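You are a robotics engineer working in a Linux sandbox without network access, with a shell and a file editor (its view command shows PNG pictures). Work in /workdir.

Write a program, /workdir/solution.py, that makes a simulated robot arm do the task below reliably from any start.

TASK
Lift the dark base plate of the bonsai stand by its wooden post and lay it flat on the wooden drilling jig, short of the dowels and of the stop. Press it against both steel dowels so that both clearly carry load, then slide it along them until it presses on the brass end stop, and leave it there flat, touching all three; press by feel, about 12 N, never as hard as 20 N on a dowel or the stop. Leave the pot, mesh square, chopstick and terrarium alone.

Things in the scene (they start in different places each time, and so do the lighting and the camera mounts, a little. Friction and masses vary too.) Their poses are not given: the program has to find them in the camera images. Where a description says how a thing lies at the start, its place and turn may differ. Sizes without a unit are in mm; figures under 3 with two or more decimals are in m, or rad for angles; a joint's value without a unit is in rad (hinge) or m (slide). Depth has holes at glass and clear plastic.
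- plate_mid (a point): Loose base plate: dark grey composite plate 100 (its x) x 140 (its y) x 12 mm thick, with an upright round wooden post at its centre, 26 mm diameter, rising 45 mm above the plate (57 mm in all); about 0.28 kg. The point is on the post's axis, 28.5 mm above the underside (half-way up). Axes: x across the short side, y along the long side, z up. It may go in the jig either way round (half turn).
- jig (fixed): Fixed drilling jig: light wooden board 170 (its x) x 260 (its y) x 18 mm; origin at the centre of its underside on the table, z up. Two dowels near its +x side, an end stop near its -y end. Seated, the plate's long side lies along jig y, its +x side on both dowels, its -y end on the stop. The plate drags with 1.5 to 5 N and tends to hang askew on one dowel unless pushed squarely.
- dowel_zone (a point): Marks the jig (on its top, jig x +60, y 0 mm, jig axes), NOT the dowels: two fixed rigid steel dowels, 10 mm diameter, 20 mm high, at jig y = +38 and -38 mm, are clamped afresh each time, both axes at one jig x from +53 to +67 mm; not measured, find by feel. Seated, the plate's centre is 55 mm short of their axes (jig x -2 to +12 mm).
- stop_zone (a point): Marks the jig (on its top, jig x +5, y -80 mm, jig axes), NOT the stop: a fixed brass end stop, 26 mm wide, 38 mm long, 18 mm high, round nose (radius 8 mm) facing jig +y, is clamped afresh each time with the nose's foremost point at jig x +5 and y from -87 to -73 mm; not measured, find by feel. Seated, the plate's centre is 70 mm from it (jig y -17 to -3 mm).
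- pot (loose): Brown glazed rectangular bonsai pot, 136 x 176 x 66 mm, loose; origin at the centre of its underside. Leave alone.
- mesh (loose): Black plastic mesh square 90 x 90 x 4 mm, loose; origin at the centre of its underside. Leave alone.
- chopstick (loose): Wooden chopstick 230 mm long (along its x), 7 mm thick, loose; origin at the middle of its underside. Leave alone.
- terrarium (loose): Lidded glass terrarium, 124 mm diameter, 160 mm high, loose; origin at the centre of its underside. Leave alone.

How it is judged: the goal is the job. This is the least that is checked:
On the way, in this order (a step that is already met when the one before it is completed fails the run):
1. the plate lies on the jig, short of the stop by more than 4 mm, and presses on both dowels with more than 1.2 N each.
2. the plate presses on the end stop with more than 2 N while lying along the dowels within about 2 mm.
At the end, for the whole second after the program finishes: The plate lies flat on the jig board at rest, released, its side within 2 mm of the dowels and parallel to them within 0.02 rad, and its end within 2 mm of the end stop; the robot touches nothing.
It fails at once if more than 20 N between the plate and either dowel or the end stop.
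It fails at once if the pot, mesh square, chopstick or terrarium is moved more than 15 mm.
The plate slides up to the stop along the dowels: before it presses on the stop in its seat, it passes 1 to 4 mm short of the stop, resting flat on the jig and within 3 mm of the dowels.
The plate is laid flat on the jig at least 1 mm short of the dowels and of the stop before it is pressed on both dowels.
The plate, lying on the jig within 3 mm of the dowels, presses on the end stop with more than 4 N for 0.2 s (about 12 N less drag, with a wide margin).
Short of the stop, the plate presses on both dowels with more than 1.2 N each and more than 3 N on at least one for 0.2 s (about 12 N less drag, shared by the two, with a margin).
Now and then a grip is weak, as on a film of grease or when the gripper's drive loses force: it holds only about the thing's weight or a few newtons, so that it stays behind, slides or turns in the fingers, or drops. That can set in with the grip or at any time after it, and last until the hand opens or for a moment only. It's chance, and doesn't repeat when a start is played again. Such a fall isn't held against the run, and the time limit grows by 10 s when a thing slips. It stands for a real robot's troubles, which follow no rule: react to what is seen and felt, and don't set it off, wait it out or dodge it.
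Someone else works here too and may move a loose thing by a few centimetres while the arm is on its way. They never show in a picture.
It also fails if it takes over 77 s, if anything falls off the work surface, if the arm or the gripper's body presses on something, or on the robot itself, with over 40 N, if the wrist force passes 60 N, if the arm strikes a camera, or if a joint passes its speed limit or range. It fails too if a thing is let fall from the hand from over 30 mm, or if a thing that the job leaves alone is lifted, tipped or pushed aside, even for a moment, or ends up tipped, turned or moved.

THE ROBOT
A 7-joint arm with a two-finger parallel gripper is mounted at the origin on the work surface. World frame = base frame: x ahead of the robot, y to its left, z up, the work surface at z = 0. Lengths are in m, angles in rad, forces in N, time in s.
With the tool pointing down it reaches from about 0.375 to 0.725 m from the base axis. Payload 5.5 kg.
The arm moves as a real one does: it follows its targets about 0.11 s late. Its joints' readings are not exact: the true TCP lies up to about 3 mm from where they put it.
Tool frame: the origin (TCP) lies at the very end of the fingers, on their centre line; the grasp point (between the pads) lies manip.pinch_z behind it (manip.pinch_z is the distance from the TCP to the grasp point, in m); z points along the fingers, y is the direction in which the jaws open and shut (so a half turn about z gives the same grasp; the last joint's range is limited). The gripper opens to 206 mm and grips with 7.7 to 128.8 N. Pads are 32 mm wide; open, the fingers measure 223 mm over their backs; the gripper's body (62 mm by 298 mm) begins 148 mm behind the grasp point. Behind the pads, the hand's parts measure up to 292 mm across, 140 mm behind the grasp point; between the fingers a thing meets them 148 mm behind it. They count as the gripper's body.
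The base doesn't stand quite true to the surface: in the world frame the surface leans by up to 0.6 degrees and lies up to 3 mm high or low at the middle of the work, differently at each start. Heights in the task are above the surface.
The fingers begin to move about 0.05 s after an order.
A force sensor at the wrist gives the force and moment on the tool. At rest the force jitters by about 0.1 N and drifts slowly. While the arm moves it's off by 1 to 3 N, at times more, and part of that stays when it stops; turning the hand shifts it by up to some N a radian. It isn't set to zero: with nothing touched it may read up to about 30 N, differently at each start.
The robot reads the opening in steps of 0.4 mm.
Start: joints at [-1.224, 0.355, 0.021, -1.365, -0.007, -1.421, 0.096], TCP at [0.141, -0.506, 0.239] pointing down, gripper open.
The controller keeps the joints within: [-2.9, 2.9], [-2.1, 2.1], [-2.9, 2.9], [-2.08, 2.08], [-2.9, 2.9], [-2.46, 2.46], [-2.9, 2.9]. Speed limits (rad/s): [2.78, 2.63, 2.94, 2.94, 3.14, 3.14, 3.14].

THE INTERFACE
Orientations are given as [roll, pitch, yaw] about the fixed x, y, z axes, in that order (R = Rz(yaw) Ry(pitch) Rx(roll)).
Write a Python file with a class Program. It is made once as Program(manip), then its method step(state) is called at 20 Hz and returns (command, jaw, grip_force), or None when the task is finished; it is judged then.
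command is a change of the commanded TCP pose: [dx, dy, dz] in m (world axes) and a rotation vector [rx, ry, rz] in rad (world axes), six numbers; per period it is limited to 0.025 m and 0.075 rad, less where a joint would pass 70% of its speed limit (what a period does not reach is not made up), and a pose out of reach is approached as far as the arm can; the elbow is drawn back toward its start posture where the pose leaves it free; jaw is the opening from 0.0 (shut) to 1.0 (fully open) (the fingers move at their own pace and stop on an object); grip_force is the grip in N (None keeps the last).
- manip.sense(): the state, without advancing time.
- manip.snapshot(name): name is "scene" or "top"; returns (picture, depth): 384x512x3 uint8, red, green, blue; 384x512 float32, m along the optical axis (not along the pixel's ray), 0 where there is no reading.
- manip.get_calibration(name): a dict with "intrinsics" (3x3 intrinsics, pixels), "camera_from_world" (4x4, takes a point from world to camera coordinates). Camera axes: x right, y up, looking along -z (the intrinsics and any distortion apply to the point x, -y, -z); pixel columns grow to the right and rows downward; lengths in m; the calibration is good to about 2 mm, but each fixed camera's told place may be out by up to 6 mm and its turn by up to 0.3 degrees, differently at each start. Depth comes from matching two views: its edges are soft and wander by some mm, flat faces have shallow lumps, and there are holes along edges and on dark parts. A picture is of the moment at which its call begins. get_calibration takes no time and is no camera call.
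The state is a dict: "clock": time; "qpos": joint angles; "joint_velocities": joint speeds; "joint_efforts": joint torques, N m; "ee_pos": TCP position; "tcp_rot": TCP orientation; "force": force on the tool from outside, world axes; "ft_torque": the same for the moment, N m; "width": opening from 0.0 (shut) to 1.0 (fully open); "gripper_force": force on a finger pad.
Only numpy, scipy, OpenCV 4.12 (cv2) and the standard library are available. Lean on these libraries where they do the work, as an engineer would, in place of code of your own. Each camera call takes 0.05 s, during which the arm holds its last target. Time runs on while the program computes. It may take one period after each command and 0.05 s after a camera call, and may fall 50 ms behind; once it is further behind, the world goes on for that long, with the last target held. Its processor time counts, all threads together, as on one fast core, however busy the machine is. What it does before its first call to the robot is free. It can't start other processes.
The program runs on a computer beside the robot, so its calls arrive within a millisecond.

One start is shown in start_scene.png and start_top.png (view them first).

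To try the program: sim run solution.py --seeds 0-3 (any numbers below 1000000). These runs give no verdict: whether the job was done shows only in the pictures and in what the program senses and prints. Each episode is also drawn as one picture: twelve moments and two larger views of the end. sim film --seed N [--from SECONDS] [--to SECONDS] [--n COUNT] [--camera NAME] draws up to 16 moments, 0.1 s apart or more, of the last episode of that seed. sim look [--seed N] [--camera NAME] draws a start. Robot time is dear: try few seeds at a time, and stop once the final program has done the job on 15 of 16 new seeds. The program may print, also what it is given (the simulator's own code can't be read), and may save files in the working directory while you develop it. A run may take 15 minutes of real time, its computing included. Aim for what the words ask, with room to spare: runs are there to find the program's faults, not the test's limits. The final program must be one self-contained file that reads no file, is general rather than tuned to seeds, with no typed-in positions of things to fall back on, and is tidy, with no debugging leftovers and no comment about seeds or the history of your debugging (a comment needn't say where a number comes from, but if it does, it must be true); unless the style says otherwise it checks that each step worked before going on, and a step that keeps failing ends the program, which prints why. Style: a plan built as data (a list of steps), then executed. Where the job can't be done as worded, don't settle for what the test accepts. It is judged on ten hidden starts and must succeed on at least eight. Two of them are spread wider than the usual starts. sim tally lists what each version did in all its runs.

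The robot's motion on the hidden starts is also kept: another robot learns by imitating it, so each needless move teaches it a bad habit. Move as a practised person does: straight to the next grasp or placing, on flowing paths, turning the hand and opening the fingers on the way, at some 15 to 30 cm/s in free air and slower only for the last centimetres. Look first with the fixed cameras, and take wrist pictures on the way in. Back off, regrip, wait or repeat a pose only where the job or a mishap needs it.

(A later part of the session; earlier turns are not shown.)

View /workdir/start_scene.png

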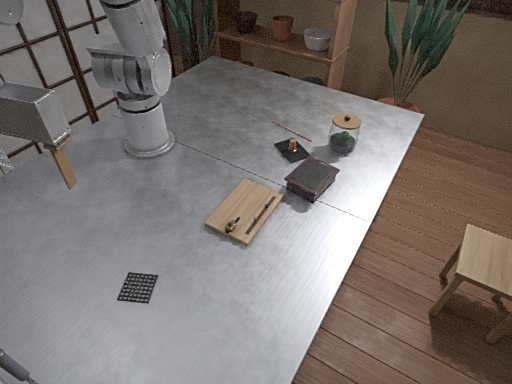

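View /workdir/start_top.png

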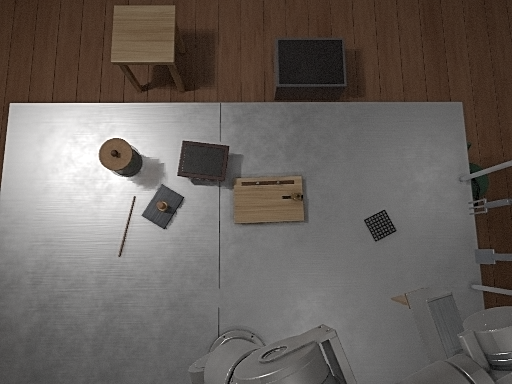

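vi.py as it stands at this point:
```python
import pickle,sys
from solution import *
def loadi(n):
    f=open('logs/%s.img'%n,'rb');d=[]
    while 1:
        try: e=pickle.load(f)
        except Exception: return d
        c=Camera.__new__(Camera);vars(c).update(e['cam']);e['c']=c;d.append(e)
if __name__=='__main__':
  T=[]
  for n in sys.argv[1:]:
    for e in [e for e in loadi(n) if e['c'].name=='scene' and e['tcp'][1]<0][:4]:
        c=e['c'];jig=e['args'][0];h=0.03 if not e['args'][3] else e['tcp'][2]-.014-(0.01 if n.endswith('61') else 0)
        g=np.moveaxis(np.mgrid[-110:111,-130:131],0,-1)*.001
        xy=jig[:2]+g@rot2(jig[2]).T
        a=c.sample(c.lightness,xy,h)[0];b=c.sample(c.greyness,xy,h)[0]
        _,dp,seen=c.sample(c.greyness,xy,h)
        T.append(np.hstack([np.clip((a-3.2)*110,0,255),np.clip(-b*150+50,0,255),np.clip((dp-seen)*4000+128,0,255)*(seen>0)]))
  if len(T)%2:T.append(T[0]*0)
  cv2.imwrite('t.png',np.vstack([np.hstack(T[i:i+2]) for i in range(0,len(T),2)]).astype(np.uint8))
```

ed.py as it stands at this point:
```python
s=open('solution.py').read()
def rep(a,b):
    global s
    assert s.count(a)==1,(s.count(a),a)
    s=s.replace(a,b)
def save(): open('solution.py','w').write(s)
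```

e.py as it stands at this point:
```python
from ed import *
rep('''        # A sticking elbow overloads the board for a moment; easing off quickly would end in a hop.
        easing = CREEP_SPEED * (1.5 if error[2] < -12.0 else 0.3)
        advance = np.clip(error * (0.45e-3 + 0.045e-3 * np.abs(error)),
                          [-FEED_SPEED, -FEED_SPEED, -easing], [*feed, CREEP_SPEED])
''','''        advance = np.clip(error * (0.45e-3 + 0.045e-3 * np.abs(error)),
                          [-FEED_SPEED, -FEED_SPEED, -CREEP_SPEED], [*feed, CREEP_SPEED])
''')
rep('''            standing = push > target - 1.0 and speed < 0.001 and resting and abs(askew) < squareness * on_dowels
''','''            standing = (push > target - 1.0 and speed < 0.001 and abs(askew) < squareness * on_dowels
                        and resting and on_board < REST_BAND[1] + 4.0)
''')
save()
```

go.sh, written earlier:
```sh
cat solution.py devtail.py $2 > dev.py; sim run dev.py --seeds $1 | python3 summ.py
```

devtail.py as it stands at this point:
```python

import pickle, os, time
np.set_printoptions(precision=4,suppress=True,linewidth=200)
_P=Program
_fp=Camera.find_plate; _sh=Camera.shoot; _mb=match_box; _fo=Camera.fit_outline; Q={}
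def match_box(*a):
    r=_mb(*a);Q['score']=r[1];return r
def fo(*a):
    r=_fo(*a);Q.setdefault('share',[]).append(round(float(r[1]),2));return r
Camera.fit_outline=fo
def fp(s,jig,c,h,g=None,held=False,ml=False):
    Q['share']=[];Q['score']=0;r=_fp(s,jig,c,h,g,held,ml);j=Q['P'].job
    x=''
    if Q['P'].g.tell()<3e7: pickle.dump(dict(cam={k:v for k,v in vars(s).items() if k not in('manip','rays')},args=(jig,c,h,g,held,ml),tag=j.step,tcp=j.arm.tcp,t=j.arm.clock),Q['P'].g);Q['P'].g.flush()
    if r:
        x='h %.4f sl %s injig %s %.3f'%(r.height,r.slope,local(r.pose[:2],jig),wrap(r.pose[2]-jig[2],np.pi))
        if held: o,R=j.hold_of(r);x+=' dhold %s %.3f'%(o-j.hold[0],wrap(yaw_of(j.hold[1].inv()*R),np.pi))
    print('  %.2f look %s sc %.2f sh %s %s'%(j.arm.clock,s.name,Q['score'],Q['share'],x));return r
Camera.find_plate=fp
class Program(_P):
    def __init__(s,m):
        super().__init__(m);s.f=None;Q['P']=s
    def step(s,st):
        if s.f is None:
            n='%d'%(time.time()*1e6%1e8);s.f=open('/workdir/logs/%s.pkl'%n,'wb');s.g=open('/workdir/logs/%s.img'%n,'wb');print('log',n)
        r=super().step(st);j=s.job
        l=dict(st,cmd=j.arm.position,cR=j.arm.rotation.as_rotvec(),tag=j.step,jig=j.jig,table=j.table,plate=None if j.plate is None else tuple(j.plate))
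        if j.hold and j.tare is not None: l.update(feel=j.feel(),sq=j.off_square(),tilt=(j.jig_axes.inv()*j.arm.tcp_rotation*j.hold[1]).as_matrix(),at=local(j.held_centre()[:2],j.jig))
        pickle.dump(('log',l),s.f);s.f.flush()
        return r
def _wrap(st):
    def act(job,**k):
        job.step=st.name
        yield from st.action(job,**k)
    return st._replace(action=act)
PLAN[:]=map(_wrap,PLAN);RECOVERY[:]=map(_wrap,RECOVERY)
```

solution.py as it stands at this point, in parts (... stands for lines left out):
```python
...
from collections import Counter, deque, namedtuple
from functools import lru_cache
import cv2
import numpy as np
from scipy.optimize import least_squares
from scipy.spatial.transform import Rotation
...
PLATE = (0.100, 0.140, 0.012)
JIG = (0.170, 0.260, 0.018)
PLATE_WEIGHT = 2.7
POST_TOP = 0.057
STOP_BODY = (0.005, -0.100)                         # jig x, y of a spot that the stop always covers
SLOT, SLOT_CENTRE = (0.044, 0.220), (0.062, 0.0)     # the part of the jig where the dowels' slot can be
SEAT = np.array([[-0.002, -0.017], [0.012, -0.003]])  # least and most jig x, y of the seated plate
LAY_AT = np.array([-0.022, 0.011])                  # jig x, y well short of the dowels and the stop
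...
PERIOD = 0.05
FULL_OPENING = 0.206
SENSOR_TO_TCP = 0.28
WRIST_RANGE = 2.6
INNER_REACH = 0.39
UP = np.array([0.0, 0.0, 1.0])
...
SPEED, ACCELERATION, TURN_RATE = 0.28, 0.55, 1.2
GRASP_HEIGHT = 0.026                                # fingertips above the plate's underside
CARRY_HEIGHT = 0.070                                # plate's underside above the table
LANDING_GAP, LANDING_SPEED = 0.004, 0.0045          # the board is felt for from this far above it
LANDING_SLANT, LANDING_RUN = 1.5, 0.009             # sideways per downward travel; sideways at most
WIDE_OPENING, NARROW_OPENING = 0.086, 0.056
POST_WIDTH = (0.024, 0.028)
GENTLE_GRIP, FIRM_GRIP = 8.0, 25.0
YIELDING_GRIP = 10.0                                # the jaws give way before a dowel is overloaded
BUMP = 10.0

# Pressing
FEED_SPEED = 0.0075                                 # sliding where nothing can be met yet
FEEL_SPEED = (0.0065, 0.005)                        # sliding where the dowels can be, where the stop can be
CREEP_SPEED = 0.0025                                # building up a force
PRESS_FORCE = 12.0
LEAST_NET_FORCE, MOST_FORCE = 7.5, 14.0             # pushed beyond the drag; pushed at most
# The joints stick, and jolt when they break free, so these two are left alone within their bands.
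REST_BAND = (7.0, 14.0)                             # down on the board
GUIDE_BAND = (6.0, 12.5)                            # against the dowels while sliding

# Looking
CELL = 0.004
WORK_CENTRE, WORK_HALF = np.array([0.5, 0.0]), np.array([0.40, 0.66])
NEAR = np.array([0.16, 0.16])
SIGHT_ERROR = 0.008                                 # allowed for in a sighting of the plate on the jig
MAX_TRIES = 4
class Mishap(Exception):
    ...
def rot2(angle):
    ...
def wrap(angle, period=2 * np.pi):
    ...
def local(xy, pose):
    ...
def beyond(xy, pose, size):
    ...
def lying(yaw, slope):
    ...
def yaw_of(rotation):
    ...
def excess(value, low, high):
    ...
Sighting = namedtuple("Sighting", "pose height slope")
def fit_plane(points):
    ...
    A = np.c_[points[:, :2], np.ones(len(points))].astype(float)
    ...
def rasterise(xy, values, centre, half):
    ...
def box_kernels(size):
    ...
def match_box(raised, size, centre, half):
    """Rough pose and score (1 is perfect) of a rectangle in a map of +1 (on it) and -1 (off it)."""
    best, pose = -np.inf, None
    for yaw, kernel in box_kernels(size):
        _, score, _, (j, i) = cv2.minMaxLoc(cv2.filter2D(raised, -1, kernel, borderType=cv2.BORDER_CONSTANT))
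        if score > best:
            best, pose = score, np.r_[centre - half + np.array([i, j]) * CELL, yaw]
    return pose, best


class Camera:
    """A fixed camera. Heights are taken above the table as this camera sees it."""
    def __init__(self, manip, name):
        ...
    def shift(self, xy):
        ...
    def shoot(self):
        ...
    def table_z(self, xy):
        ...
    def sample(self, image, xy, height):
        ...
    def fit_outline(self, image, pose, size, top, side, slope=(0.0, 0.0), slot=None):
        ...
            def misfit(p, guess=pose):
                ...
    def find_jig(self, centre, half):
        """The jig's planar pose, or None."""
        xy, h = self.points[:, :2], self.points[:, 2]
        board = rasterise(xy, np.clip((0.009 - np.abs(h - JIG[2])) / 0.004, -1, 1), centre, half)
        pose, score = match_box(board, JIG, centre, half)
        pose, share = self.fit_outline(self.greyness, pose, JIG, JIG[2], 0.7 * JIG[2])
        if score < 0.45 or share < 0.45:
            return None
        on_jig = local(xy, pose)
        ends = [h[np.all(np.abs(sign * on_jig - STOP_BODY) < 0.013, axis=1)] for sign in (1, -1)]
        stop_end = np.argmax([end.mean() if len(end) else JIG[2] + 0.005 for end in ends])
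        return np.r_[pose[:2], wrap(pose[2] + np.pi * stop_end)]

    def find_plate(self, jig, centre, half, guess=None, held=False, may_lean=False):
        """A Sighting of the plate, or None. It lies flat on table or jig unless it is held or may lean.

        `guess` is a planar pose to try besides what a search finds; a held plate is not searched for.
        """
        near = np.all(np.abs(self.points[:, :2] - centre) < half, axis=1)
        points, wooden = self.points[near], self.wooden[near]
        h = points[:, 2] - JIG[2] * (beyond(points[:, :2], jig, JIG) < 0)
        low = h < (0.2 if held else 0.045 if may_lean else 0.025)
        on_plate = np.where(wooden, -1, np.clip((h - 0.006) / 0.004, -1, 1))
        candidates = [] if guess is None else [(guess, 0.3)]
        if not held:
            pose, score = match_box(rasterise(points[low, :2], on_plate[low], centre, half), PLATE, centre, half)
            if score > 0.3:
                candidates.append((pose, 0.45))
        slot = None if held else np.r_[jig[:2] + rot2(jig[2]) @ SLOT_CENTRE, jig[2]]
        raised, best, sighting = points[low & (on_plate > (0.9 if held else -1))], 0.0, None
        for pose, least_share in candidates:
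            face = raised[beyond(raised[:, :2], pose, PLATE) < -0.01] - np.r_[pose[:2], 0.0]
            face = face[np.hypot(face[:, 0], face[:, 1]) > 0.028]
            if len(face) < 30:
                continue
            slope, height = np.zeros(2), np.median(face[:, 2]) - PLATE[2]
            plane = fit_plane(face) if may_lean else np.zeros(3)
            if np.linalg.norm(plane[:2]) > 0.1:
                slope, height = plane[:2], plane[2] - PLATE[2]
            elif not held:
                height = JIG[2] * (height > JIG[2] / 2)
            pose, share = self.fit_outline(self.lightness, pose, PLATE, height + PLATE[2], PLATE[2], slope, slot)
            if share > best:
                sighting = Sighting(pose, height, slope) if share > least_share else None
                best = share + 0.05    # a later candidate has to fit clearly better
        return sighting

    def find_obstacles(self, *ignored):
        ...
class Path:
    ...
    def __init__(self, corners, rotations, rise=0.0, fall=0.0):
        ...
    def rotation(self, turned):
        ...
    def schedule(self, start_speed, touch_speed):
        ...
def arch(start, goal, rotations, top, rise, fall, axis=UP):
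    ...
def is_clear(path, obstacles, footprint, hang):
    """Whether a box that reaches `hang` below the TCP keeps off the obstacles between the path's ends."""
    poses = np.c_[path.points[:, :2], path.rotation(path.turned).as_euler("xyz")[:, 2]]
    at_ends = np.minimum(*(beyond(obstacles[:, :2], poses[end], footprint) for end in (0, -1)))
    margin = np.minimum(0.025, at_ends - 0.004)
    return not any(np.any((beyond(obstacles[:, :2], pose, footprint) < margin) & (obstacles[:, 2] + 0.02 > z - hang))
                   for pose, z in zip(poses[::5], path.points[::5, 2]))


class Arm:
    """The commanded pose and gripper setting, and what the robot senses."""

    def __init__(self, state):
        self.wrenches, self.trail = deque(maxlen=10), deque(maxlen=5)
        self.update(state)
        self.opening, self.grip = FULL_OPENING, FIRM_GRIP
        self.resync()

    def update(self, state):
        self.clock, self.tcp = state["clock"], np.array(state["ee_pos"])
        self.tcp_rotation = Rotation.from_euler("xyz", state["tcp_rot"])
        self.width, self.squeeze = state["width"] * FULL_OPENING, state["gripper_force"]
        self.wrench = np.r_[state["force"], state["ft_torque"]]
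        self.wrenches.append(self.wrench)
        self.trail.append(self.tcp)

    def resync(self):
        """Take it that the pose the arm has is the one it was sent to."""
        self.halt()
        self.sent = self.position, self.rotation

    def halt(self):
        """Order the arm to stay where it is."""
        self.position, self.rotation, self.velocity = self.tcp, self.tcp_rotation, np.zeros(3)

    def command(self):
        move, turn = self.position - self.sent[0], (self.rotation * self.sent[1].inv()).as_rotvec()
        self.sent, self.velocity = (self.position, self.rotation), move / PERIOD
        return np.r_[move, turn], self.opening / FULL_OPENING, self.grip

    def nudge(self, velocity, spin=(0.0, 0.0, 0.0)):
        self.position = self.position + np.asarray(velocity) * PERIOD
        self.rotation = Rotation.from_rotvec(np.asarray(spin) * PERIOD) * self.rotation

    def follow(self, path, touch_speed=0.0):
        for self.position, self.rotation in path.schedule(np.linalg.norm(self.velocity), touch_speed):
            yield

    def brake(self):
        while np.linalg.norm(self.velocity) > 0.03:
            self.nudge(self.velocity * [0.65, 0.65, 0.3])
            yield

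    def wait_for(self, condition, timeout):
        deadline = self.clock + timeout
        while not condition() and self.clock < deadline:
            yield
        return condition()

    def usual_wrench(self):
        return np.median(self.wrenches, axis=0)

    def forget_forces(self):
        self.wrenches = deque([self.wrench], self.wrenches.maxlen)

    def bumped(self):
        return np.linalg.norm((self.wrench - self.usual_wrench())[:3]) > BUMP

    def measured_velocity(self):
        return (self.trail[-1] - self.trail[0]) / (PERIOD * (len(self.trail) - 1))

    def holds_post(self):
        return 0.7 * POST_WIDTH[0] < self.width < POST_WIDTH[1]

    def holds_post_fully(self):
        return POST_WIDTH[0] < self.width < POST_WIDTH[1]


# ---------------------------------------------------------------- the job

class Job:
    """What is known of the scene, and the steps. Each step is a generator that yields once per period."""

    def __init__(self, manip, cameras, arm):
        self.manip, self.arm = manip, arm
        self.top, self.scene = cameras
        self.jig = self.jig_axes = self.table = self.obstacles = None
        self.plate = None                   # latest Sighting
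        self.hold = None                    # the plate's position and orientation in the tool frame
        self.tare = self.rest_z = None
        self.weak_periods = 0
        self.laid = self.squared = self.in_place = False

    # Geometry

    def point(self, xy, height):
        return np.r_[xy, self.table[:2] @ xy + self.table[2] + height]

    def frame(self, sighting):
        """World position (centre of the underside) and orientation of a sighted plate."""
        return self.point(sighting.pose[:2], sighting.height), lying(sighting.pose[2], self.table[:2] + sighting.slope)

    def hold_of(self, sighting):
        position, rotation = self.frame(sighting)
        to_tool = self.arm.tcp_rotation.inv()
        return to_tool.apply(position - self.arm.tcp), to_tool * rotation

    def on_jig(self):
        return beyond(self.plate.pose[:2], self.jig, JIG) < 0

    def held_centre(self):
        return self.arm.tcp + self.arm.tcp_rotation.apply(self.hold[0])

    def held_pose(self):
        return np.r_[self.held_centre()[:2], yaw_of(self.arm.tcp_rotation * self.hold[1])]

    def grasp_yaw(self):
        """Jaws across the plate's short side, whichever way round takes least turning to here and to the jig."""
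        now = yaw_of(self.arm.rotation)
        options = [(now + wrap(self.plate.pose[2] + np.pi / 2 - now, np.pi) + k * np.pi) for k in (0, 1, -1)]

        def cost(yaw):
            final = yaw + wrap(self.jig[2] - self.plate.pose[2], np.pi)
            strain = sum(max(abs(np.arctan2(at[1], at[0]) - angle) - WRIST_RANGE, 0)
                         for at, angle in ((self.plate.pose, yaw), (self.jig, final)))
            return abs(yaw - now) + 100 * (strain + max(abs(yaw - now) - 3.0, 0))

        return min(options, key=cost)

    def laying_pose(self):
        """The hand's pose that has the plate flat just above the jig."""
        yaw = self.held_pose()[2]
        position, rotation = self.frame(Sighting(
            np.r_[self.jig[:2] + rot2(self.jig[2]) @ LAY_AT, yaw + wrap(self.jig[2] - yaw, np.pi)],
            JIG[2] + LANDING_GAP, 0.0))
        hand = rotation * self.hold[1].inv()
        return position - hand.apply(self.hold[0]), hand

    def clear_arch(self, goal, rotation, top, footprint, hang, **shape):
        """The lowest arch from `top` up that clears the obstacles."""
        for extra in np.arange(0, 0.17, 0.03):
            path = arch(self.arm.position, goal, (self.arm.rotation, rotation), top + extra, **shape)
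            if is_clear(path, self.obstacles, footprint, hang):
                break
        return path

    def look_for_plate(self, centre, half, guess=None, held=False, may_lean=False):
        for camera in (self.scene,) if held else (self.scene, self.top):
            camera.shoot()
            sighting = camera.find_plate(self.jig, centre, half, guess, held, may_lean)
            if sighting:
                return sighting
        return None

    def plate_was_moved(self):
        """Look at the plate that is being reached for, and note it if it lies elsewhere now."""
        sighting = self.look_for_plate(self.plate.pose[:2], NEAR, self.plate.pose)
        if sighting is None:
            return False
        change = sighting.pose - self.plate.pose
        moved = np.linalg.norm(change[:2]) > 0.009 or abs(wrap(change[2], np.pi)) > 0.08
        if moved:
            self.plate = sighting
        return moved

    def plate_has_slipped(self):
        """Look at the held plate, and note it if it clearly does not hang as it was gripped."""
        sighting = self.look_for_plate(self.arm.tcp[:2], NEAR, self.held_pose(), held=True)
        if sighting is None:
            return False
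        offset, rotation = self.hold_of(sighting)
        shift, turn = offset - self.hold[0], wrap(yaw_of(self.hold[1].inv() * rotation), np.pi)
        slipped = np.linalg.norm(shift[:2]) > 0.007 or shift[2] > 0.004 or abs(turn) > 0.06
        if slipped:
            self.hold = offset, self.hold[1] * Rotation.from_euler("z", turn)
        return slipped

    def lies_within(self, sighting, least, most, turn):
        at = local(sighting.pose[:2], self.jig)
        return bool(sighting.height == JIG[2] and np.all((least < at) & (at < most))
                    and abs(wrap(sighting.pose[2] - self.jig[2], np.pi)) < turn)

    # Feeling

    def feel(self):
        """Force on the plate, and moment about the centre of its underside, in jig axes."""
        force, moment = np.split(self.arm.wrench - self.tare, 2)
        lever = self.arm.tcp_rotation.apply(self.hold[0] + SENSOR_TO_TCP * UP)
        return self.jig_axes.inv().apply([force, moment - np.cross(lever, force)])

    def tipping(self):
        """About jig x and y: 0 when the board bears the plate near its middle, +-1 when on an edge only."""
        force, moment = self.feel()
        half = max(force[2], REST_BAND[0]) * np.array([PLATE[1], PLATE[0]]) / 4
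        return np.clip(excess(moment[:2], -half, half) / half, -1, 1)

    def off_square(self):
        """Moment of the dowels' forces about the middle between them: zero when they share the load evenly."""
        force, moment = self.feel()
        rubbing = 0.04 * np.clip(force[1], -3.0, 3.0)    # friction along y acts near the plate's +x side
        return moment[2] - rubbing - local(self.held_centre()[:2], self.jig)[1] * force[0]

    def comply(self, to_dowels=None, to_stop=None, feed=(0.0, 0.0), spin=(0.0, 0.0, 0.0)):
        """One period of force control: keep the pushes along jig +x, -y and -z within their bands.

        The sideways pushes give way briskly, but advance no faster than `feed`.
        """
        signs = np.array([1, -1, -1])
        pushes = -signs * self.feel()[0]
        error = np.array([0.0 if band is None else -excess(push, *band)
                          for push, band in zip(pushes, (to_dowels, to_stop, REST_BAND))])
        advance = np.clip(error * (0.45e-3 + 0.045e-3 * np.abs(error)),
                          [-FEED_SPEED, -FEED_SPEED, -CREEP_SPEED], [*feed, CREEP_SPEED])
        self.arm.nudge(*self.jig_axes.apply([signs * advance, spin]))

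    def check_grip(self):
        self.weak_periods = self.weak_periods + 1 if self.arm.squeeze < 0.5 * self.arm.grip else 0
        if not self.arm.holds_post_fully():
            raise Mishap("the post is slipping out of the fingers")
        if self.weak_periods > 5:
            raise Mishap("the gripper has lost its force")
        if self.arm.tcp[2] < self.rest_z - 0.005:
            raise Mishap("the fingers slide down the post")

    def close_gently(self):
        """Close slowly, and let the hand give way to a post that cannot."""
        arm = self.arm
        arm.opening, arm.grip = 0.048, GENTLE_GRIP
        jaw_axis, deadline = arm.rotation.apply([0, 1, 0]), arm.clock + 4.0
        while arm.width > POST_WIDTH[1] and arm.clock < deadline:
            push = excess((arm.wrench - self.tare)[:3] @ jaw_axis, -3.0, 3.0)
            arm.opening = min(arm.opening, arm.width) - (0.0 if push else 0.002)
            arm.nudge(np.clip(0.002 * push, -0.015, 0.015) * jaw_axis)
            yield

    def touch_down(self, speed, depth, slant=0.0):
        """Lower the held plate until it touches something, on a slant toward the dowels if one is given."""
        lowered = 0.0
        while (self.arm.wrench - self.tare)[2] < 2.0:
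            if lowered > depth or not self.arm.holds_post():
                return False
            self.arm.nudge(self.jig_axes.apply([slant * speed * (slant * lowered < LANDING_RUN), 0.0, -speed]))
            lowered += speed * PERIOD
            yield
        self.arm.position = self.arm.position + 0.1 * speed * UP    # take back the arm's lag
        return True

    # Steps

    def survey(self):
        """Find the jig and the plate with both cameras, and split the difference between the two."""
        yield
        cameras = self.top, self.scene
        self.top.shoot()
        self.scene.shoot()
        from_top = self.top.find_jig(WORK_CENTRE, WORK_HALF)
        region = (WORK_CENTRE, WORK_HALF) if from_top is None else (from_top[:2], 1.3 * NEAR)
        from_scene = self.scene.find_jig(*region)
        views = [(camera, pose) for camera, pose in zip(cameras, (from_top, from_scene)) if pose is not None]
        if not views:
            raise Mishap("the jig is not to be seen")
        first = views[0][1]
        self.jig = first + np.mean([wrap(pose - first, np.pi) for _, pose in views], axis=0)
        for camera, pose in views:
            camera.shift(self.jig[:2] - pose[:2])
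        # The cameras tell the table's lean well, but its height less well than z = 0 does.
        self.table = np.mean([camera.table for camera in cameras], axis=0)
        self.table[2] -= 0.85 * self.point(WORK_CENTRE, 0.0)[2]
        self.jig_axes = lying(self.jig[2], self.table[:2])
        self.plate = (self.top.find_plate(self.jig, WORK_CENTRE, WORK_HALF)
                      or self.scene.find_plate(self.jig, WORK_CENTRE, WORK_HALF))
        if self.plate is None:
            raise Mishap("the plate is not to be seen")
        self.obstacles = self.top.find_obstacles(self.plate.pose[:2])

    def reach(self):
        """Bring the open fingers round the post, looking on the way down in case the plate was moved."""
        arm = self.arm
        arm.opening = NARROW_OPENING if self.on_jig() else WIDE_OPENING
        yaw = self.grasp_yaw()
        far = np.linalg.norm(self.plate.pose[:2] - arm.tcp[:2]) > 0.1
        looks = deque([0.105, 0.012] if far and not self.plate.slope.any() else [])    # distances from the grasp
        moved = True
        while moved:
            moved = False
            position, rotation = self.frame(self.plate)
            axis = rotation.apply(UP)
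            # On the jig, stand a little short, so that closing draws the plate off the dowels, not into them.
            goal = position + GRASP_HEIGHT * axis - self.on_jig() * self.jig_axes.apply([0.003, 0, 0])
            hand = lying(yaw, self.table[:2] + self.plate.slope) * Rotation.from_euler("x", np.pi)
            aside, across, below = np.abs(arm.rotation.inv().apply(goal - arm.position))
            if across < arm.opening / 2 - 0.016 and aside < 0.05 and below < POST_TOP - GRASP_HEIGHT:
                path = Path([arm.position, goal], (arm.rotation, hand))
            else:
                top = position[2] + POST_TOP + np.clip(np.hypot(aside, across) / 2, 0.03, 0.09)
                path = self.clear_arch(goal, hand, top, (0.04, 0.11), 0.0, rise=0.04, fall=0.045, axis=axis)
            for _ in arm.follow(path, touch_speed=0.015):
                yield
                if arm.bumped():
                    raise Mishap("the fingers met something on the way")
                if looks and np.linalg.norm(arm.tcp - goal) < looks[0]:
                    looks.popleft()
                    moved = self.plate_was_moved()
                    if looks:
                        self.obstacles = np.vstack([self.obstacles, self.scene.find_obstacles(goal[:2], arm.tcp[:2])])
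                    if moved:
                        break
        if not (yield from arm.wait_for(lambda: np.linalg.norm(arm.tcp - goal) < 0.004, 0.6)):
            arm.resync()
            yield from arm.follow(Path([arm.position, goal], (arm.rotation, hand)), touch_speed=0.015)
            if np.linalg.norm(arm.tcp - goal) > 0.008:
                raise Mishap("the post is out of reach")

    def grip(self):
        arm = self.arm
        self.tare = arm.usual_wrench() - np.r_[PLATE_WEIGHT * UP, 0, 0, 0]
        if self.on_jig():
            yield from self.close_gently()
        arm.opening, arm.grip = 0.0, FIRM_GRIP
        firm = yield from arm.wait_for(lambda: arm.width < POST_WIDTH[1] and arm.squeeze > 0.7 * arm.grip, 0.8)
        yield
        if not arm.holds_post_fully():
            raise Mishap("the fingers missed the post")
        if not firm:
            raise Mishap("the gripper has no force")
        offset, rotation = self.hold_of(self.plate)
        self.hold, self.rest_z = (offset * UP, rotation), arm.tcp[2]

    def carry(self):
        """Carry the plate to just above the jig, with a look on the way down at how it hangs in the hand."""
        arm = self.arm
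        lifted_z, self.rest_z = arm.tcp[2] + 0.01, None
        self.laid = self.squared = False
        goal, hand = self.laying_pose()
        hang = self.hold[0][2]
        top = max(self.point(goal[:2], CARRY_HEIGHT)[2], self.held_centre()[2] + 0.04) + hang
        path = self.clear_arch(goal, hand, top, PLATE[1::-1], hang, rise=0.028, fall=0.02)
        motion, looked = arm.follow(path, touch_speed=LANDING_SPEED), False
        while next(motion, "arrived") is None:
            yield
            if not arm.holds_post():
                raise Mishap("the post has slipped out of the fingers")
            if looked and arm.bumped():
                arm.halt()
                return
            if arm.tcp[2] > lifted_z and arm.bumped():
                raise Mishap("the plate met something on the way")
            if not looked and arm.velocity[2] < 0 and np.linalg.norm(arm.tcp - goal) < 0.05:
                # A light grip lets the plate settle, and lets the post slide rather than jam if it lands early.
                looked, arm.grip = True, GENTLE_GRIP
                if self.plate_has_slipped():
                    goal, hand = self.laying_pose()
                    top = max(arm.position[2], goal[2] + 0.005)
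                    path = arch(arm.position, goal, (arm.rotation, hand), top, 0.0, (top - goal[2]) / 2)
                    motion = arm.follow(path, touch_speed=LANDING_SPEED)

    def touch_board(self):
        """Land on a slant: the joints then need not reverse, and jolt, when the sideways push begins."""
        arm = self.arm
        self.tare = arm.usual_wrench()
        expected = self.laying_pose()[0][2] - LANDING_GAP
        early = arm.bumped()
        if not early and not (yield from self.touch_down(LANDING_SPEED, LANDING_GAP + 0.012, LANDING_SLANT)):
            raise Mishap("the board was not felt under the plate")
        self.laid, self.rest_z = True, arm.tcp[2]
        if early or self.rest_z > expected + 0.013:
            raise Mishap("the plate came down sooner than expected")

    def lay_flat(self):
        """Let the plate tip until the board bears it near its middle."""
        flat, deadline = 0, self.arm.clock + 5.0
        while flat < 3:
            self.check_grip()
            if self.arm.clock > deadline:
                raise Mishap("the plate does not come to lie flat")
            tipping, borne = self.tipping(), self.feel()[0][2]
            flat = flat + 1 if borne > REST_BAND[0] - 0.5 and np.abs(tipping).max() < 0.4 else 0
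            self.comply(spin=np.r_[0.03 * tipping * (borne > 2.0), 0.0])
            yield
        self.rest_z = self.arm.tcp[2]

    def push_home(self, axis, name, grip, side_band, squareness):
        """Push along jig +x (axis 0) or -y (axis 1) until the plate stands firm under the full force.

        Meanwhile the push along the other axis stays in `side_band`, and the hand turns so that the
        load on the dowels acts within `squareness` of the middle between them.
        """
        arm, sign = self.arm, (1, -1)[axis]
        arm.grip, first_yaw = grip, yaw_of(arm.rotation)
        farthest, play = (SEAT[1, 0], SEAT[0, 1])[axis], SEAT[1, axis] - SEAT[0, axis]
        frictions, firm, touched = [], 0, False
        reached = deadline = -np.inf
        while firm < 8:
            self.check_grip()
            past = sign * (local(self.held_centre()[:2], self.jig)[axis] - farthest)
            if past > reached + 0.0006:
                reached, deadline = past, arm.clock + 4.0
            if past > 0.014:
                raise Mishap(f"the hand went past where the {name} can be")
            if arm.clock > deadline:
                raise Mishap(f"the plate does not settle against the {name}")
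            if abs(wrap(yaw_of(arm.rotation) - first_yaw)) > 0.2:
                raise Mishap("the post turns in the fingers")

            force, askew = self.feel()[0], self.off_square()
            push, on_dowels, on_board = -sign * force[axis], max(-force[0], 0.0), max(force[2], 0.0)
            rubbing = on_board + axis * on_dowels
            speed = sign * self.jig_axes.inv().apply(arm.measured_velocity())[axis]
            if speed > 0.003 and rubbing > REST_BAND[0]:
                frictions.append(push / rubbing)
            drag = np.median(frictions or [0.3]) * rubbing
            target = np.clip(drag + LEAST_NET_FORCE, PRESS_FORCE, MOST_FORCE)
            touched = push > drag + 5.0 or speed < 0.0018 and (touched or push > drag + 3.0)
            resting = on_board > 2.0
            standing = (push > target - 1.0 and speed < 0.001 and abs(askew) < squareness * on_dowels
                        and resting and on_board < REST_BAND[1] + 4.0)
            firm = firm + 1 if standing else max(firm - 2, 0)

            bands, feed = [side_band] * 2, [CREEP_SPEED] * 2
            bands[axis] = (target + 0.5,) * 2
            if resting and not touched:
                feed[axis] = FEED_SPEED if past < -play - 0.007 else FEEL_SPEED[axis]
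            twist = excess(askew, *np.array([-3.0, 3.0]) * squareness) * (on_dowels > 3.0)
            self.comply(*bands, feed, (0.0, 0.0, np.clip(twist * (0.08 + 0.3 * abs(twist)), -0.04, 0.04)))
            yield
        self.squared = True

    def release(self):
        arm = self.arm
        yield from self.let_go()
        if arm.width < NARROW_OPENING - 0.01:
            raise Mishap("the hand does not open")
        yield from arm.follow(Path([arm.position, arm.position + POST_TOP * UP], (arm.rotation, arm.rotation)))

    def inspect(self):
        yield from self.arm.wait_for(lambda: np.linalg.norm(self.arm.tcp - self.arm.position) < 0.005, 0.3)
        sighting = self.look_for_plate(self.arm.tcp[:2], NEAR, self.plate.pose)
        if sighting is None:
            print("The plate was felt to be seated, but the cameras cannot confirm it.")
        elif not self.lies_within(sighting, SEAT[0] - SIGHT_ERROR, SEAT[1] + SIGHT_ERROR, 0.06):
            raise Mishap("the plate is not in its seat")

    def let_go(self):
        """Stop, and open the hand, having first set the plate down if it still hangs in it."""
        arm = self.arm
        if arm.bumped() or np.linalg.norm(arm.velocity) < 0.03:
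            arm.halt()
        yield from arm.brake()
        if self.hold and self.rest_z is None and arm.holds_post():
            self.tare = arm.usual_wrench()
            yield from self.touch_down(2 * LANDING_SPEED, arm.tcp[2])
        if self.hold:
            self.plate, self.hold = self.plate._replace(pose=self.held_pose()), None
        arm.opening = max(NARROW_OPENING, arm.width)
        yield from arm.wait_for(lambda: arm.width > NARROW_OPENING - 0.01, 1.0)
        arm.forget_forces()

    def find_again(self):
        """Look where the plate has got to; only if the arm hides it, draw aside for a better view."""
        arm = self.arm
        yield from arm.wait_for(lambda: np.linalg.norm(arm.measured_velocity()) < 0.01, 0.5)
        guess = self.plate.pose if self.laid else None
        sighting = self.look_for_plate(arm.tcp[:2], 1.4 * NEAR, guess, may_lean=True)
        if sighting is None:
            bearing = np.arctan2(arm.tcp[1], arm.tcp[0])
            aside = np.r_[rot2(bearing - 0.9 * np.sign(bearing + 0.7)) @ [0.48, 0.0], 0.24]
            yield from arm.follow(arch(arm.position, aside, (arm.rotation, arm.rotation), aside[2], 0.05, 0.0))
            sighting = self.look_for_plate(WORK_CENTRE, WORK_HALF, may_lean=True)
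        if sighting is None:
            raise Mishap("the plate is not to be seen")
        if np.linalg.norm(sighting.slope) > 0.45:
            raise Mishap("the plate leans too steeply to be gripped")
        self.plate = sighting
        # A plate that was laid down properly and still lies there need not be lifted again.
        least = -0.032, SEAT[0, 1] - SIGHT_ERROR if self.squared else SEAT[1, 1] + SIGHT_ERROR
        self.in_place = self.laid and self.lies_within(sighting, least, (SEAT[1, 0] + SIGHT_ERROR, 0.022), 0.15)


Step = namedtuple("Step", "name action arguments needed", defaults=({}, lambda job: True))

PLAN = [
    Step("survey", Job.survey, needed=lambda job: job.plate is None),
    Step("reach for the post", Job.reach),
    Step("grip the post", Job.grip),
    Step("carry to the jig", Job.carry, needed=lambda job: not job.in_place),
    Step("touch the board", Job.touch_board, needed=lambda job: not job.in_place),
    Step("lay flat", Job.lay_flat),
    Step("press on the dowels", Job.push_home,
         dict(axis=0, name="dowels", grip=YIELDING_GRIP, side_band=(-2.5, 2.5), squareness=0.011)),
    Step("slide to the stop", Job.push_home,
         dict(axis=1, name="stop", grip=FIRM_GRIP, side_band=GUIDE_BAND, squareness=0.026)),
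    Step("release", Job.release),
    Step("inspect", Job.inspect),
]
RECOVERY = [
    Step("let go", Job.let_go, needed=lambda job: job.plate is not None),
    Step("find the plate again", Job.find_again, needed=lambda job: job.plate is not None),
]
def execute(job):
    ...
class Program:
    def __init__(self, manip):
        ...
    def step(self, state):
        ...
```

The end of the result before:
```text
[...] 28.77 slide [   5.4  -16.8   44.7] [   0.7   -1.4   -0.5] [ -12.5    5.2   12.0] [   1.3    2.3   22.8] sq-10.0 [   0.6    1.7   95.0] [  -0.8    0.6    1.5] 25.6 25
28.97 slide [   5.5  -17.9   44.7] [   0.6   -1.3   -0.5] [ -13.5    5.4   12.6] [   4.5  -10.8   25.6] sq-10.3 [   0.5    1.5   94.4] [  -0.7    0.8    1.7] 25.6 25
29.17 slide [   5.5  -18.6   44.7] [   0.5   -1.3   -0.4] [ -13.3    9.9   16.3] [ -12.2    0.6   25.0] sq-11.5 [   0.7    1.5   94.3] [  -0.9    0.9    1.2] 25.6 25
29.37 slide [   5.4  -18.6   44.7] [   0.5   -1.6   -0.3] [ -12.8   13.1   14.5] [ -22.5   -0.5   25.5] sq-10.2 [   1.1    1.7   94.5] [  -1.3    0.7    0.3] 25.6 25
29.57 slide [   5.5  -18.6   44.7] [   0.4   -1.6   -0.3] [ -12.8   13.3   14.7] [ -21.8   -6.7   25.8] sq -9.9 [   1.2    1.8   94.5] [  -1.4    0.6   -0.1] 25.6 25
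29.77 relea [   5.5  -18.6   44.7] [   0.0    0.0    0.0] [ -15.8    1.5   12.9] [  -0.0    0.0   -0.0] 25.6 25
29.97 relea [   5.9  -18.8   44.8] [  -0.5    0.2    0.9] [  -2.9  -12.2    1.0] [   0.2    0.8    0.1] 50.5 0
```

```bash
cd /workdir && cat > vj.py <<'EOF'
from vi import *
T=[]
for n,t in (('14255642',7.97),('14255642',12.37),('14223645',7.97),('14223645',11.92),('14234742',8.07)):
    e=[e for e in loadi(n) if e['c'].name=='scene' and abs(e['t']-t)<.06][0]
    c=e['c'];jig=e['args'][0]
    g=np.moveaxis(np.mgrid[-150:151,-100:251],0,-1)*.001
    xy=jig[:2]+g@rot2(jig[2]).T
    a=c.sample(c.lightness,xy,.03)[0];b=c.sample(c.greyness,xy,.03)[0]
    p=c.points;l=local(p[:,:2],jig);H=np.zeros((301,351));ij=np.round(l*1000+[150,100]).astype(int);ok=(ij>=0).all(1)&(ij<[301,351]).all(1)&(p[:,2]<.09)
    for (i,j),z in zip(ij[ok],p[ok,2]): cv2.circle(H,(int(j),int(i)),1,float(30+z*3000),-1)
    T.append(np.hstack([np.clip((a-3.2)*110,0,255),np.clip(-b*150+50,0,255),np.clip(H,0,255)]))
cv2.imwrite('t.png',np.vstack(T).astype(np.uint8))
EOF
python3 vj.py
```

View /workdir/t.png

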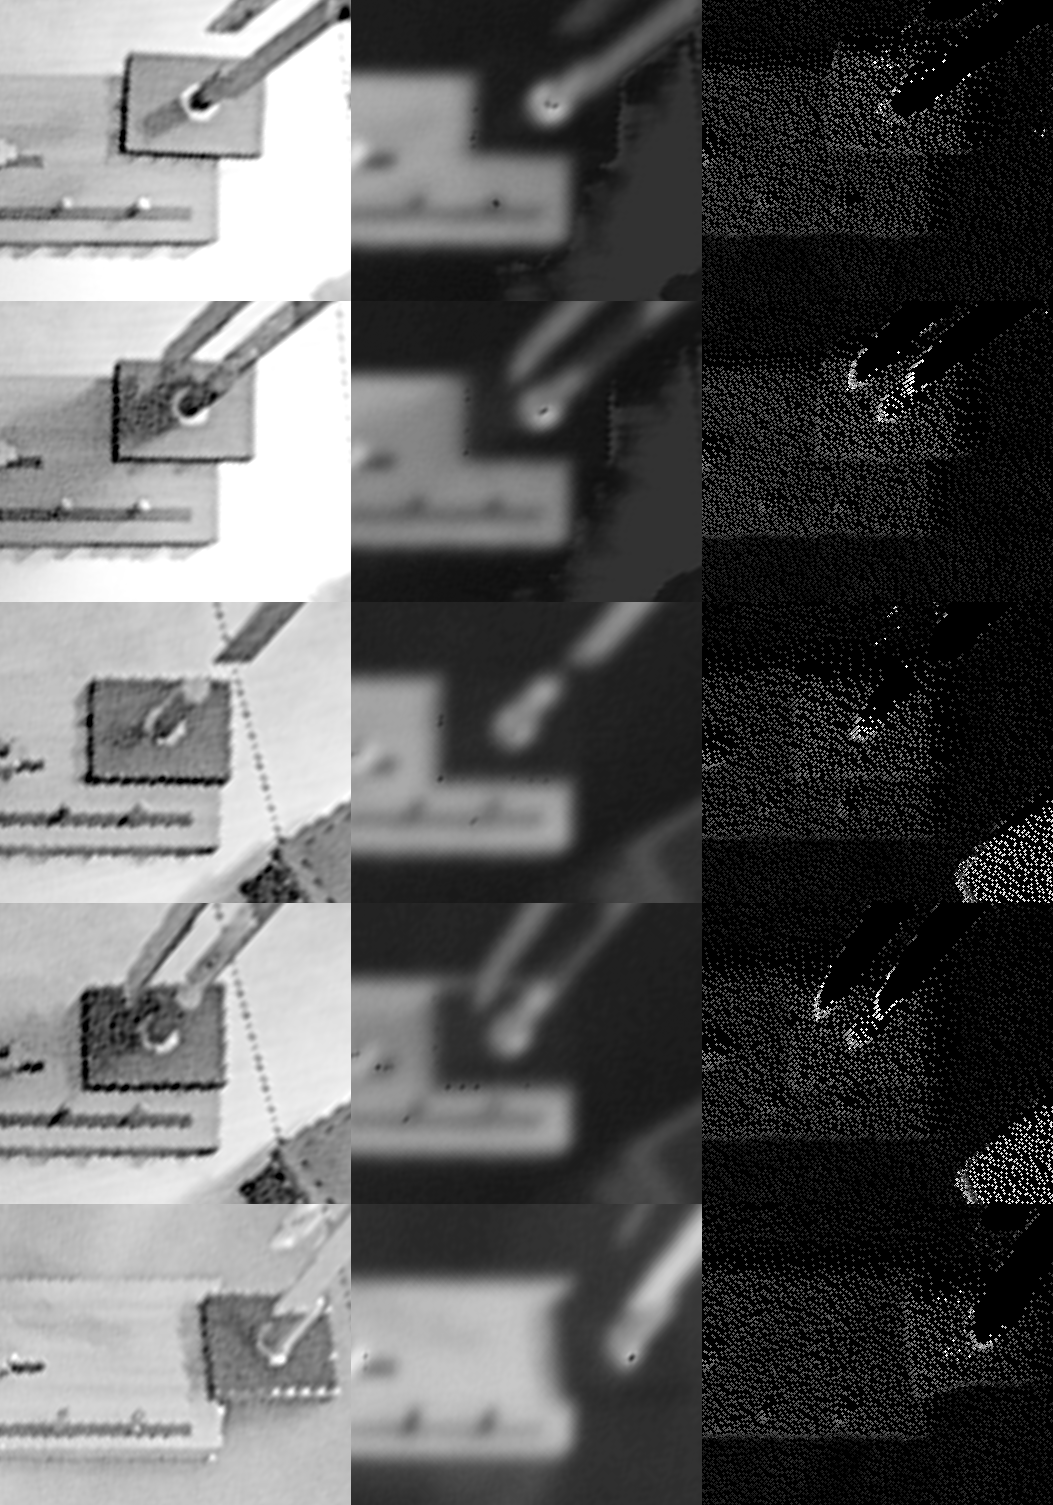

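```bash
cd /workdir && cp solution.py sol_v13.py && cat > e.py <<'EOF'
from ed import *
rep('''    """Rough pose and score (1 is perfect) of a rectangle in a map of +1 (on it) and -1 (off it)."""
    best, pose = -np.inf, None
    for yaw, kernel in box_kernels(size):
        _, score, _, (j, i) = cv2.minMaxLoc(cv2.filter2D(raised, -1, kernel, borderType=cv2.BORDER_CONSTANT))
        if score > best:
            best, pose = score, np.r_[centre - half + np.array([i, j]) * CELL, yaw]
    return pose, best
''','''    """Rough pose and score (1 is perfect) of a rectangle in a map of +1 (on it) and -1 (off it).

    Two matches are given: the best, and the best of those that lie crosswise to it.
    """
    matches = []
    for yaw, kernel in box_kernels(size):
        _, score, _, (j, i) = cv2.minMaxLoc(cv2.filter2D(raised, -1, kernel, borderType=cv2.BORDER_CONSTANT))
        matches.append((np.r_[centre - half + np.array([i, j]) * CELL, yaw], score))
    best, *others = sorted(matches, key=lambda match: -match[1])
    return best, next(match for match in others if abs(wrap(match[0][2] - best[0][2], np.pi)) > 1.0)
''')
rep("pose, score = match_box(board, JIG, centre, half)","pose, score = match_box(board, JIG, centre, half)[0]")
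rep('''            pose, score = match_box(rasterise(points[low, :2], on_plate[low], centre, half), PLATE, centre, half)
            if score > 0.3:
                candidates.append((pose, 0.45))
''','''            matches = match_box(rasterise(points[low, :2], on_plate[low], centre, half), PLATE, centre, half)
            candidates += [(pose, 0.45) for pose, score in matches if score > max(0.3, matches[0][1] - 0.12)]
''')
save()
EOF
python3 e.py; cat > t7.py <<'EOF'
import glob,os,time,importlib,solution,sol_v13
from vi import *
np.set_printoptions(precision=3,suppress=True)
n=0
for f in sorted(glob.glob('logs/*.img'),key=os.path.getmtime)[-30:]:
    for e in loadi(os.path.basename(f)[:-4]):
        if len(e['args'])<6 or e['args'][4]: continue
        c=e['c'];o=sol_v13.Camera.__new__(sol_v13.Camera);vars(o).update(vars(c));n+=1
        t=time.time();a=o.find_plate(*e['args']);t1=time.time();b=c.find_plate(*e['args']);t2=time.time()
        S=lambda r:None if r is None else (local(r.pose[:2],e['args'][0]),round(wrap(r.pose[2]-e['args'][0][2],np.pi),3),round(r.height,3))
        if str(S(a))!=str(S(b)) or e['args'][5]: print(f,e['tag'][:5],c.name,round(e['t'],2),S(a),S(b),'%.0f %.0f ms'%((t1-t)*1e3,(t2-t1)*1e3))
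print(n)
EOF
python3 t7.py
```

```text
logs/55014358.img find  scene 7.34 (array([-0.029,  0.046]), np.float64(-0.007), np.float64(0.018)) (array([-0.029,  0.06 ]), np.float64(-0.0), np.float64(0.018)) 42 46 ms
logs/54711761.img find  scene 8.22 (array([-0.02 ,  0.027]), np.float64(-0.001), np.float64(0.018)) (array([-0.02 ,  0.027]), np.float64(-0.001), np.float64(0.018)) 41 42 ms
logs/54708472.img find  scene 8.07 (array([-0.028,  0.034]), np.float64(-0.024), np.float64(0.018)) (array([-0.027,  0.076]), np.float64(-0.022), np.float64(0.018)) 42 46 ms
logs/54708472.img find  scene 11.17 (array([-0.028,  0.076]), np.float64(-0.018), np.float64(0.018)) (array([-0.028,  0.076]), np.float64(-0.018), np.float64(0.018)) 40 44 ms
logs/55020162.img find  scene 6.42 None (array([-0.109,  0.078]), np.float64(-0.041), np.float64(0.015)) 42 47 ms
logs/55020162.img find  top 6.42 None None 37 38 ms
logs/55020162.img find  scene 9.07 (array([-0.112,  0.077]), np.float64(-0.005), np.float64(0.012)) (array([-0.112,  0.077]), np.float64(-0.005), np.float64(0.012)) 110 108 ms
logs/91499102.img find  scene 6.52 (array([0.113, 0.567]), np.float64(1.456), np.float64(0.0)) (array([0.113, 0.567]), np.float64(1.456), np.float64(0.0)) 37 38 ms
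logs/14255642.img find  scene 7.97 (array([-0.069,  0.081]), np.float64(1.494), np.float64(0.018)) (array([-0.048,  0.097]), np.float64(-0.05), np.float64(0.018)) 37 42 ms
logs/14255642.img find  scene 12.37 None None 38 41 ms
logs/14255642.img find  top 12.37 None None 33 34 ms
logs/14255642.img find  scene 15.12 None None 108 109 ms
logs/14255642.img find  top 15.12 (array([-0.043,  0.087]), np.float64(-0.018), np.float64(0.018)) (array([-0.043,  0.087]), np.float64(-0.018), np.float64(0.018)) 110 109 ms
logs/14223645.img find  scene 7.97 (array([-0.047,  0.043]), np.float64(-1.569), np.float64(0.018)) (array([-0.025,  0.062]), np.float64(0.002), np.float64(0.018)) 37 41 ms
logs/14223645.img find  scene 11.92 (array([-0.021,  0.056]), np.float64(0.023), np.float64(0.018)) (array([-0.021,  0.056]), np.float64(0.023), np.float64(0.018)) 38 42 ms
logs/14234742.img find  scene 8.07 (array([-0.013,  0.175]), np.float64(0.136), np.float64(0.013)) (array([-0.013,  0.175]), np.float64(0.136), np.float64(0.013)) 38 43 ms
81
```

```bash
cd /workdir && cat > e.py <<'EOF'
from ed import *
rep('''        Meanwhile the push along the other axis stays in `side_band`, and the hand turns so that the
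        load on the dowels acts within `squareness` of the middle between them.
        """''','''        Meanwhile the push along the other axis stays in `side_band`, and the hand turns so that the
        load on the dowels acts within `squareness` of LOAD_AT. The `grip` is kept until contact is felt.
        """''')
rep('''            resting = on_board > 2.0
''','''            if touched:
                arm.grip = FIRM_GRIP
            resting = on_board > 2.0
''')
rep('''        """Moment of the dowels' forces about the middle between them: zero when they share the load evenly."""''',
'''        """Moment of the dowels' forces about LOAD_AT: zero when they share the load as they should."""''')
rep('''        return moment[2] - rubbing - local(self.held_centre()[:2], self.jig)[1] * force[0]''',
'''        return moment[2] - rubbing - (local(self.held_centre()[:2], self.jig)[1] - LOAD_AT) * force[0]''')
rep('''# The joints stick,''','''# The post is laid on the +y side of the dowels' middle. Turning the load over to just beyond the middle
# gives the push enough leverage about either dowel to square a plate that hangs askew on it.
LOAD_AT = -0.004                                    # jig y
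# The joints stick,''')
rep('''np.clip(twist * (0.08 + 0.3 * abs(twist)), -0.04, 0.04)''','''np.clip(twist * (0.15 + 0.4 * abs(twist)), -0.05, 0.05)''')
rep('''squareness=0.011''','''squareness=0.006''')
rep('''squareness=0.026''','''squareness=0.022''')
save()
EOF
python3 e.py; sed -i "s/r=_mb(\*a);Q\['score'\]=r\[1\]/r=_mb(*a);Q['score']=r[0][1]/" devtail.py
cat > skew.py <<'EOF'

_lp=Job.laying_pose
def _skew(s):
    p,h=_lp(s);return p-s.jig_axes.apply([.004,0,0]),Rotation.from_euler('z',0.07*(1 if int(abs(s.jig[0])*1e3)%2 else -1))*h
Job.laying_pose=_skew
EOF
cat post.py >> skew.py; sh go.sh 20,21,22 skew.py
```

```text
seed 20: ran (29.42 s, 0.27 s of it while the program computed)
  peaks (forces smoothed over 0.04 s; joint_speed as a share of its limit): {'wrist_N': 20.07, 'joint_speed': 0.51}; upsets: ['plate was moved 26 mm at 2.9 s']
  printed:
    log 14062507
      | touch  8.6-9.5 Fmax [0.7 0.4 2.0] Fend [0.2 0.0 0.9] Mend [1.7 2.0 0.5] sq 8 air 0.95 at [-20.1 10.9] tilt [1.5 -0.3 69.9]
      | lay fl 9.5-9.9 Fmax [3.1 1.8 13.9] Fend [0.7 0.2 9.1] Mend [8.3 17.0 1.6] sq 40 air 0.00 at [-18.3 10.4] tilt [0.7 -1.7 69.9]
      | press  10.0-19.6 Fmax [11.9 2.1 16.4] Fend [11.9 1.7 13.7] Mend [3.3 -8.2 -9.4] sq -0 air 0.00 at [4.0 9.5] tilt [0.0 -1.1 10.5]
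      | slide  19.7-24.8 Fmax [15.2 12.6 15.9] Fend [10.6 12.4 14.3] Mend [-12.5 -9.2 11.1] sq -8 air 0.00 at [4.1 -11.3] tilt [4.2 -1.1 3.4]
      0.05 look top sc 0.71 sh [0.93] h 0.0000 sl [0. 0.] injig [-0.0892  0.4588] -1.066
      3.62 look scene sc 0.60 sh [0.53, 0.65] h 0.0000 sl [0. 0.] injig [-0.108   0.4771] -1.078
      4.47 look scene sc 0.57 sh [0.69, 0.7] h 0.0000 sl [0. 0.] injig [-0.1075  0.4777] -1.064
      7.47 look scene sc 0.00 sh [0.59] h 0.0656 sl [0. 0.] injig [-0.0235  0.0243] 0.061 dhold [-0.0077  0.0029 -0.0024] 0.011
      25.72 look scene sc 0.71 sh [0.72, 0.72] h 0.0180 sl [0. 0.] injig [ 0.0058 -0.0101] -0.004
      TOP CHECK x,y,yaw [  3.1 -14.3  -6.3] [0.1 0.1 3.7]
    The plate is seated against both dowels and the stop.
seed 21: ran (26.57 s, 0.28 s of it while the program computed)
  peaks (forces smoothed over 0.04 s; joint_speed as a share of its limit): {'wrist_N': 26.03, 'joint_speed': 0.23}
  printed:
    log 14008137
      | touch  7.6-8.4 Fmax [0.7 0.4 0.5] Fend [-0.0 0.1 -0.1] Mend [-2.9 -1.9 0.5] sq 65 air 1.00 at [-21.7 10.7] tilt [-1.1 0.2 69.7]
      | lay fl 8.4-9.1 Fmax [3.7 0.5 14.4] Fend [2.0 0.3 7.2] Mend [-6.7 -5.4 1.0] sq 14 air 0.07 at [-19.3 10.6] tilt [-1.4 -2.0 69.9]
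      | press  9.2-16.7 Fmax [12.6 2.1 24.3] Fend [12.4 1.6 16.4] Mend [-2.9 -24.5 -9.7] sq 2 air 0.00 at [2.8 10.7] tilt [-1.2 0.2 1.5]
      | slide  16.7-21.7 Fmax [14.7 12.5 23.4] Fend [11.7 12.2 14.3] Mend [-19.8 -22.5 12.5] sq -7 air 0.00 at [2.9 -11.1] tilt [0.7 0.4 -4.6]
      0.05 look top sc 0.74 sh [0.91] h 0.0000 sl [0. 0.] injig [-0.0251  0.2996] 0.474
      3.58 look scene sc 0.65 sh [0.82, 0.81] h 0.0000 sl [0. 0.] injig [-0.0258  0.3011] 0.470
      4.28 look scene sc 0.54 sh [0.65, 0.64] h 0.0000 sl [0. 0.] injig [-0.0263  0.3013] 0.483
      6.58 look scene sc 0.00 sh [0.54] h 0.0641 sl [0. 0.] injig [-0.0236  0.037 ] 0.099 dhold [-0.0022 -0.0041  0.0018] 0.020
      22.57 look scene sc 0.64 sh [0.62, 0.62] h 0.0180 sl [0. 0.] injig [ 0.0095 -0.0076] -0.015
      TOP CHECK x,y,yaw [ 6.3 -8.9  5.2] [0.1 0.4 0.7]
    The plate is seated against both dowels and the stop.
seed 22: ran (43.13 s, 0.28 s of it while the program computed)
  peaks (forces smoothed over 0.04 s; joint_speed as a share of its limit): {'wrist_N': 23.21, 'joint_speed': 0.19}
  printed:
    log 14069504
      | touch  8.1-9.2 Fmax [0.4 0.3 0.3] Fend [-0.1 0.0 0.0] Mend [-1.0 4.2 -0.1] sq 23 air 1.00 at [-19.7 10.6] tilt [-0.6 0.4 -70.0]
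      | lay fl 9.2-9.7 Fmax [2.2 1.1 11.0] Fend [1.5 0.9 8.7] Mend [4.1 14.9 0.8] sq -5 air 0.18 at [-17.6 10.2] tilt [-1.4 -0.9 -70.0]
      | press  9.8-15.5 Fmax [12.5 2.0 16.7] Fend [12.3 -0.6 14.6] Mend [18.9 -11.4 -23.9] sq -5 air 0.00 at [6.3 8.7] tilt [-2.9 0.3 0.6]
      | slide  15.6-20.3 Fmax [13.6 12.6 15.8] Fend [11.1 12.4 14.3] Mend [-19.5 -14.8 11.0] sq -8 air 0.00 at [6.3 -11.0] tilt [-0.8 1.0 -7.6]
      | lay fl 23.3-23.6 Fmax [-0.1 1.7 15.1] Fend [-0.4 1.3 11.3] Mend [-5.9 -1.1 1.0] sq 56 air 0.00 at [-2.6 -8.5] tilt [-0.1 0.1 8.2]
      | press  23.6-27.9 Fmax [13.6 5.5 26.1] Fend [12.9 -4.3 10.6] Mend [8.9 -26.1 -11.6] sq -4 air 0.00 at [6.3 -8.3] tilt [-0.6 4.5 4.3]
      | slide  27.9-29.4 Fmax [15.5 14.3 16.3] Fend [12.4 14.0 13.9] Mend [-24.3 -41.1 15.9] sq -2 air 0.00 at [6.2 -8.7] tilt [0.8 5.8 -1.6]
      | lay fl 32.4-32.7 Fmax [-0.0 1.5 15.2] Fend [-0.3 0.8 10.3] Mend [6.2 -1.8 -0.3] sq 68 air 0.00 at [-2.1 -8.2] tilt [-0.1 0.1 3.5]
      | press  32.7-36.5 Fmax [12.8 6.1 25.2] Fend [12.4 -4.3 9.4] Mend [6.4 -30.2 -13.0] sq -5 air 0.00 at [6.3 -7.9] tilt [-0.7 4.3 2.9]
      | slide  36.6-38.0 Fmax [15.2 14.3 16.0] Fend [12.5 14.1 14.1] Mend [-33.1 -43.8 14.6] sq -2 air 0.00 at [6.2 -8.4] tilt [0.7 6.0 -2.9]
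      0.05 look top sc 0.72 sh [0.94] h 0.0000 sl [0. 0.] injig [-0.0504  0.3884] 0.481
      3.77 look scene sc 0.65 sh [0.95, 0.95] h 0.0000 sl [0. 0.] injig [-0.0513  0.3912] 0.480
      4.47 look scene sc 0.52 sh [0.75, 0.75, 0.42] h 0.0000 sl [0. 0.] injig [-0.0511  0.3917] 0.474
      7.12 look scene sc 0.00 sh [0.54] h 0.0651 sl [0. 0.] injig [-0.0281  0.0309] -0.055 dhold [-0.0017  0.0011 -0.0001] 0.012
      21.18 look scene sc 0.55 sh [0.54, 0.56, 0.66] h 0.0180 sl [0. 0.] injig [ 0.0207 -0.0279] 1.554
    21.2 s, inspect: the plate is not in its seat.
      21.48 look scene sc 0.61 sh [0.53, 0.49] h 0.0180 sl [0. 0.] injig [ 0.0004 -0.0081] 0.008
      30.27 look scene sc 0.58 sh [0.51, 0.52, 0.57] h 0.0180 sl [0. 0.] injig [-0.0065 -0.0281] 1.558
    30.3 s, inspect: the plate is not in its seat.
      30.57 look scene sc 0.64 sh [0.59, 0.57] h 0.0180 sl [0. 0.] injig [ 0.0009 -0.0077] 0.003
      38.92 look scene sc 0.61 sh [0.54, 0.51] h 0.0180 sl [0. 0.] injig [ 0.0015 -0.0076] -0.008
      TOP CHECK x,y,yaw [  4.8 -10.9   0. ] [0.1 0.3 1.5]
    The plate is seated against both dowels and the stop.
3 run
```

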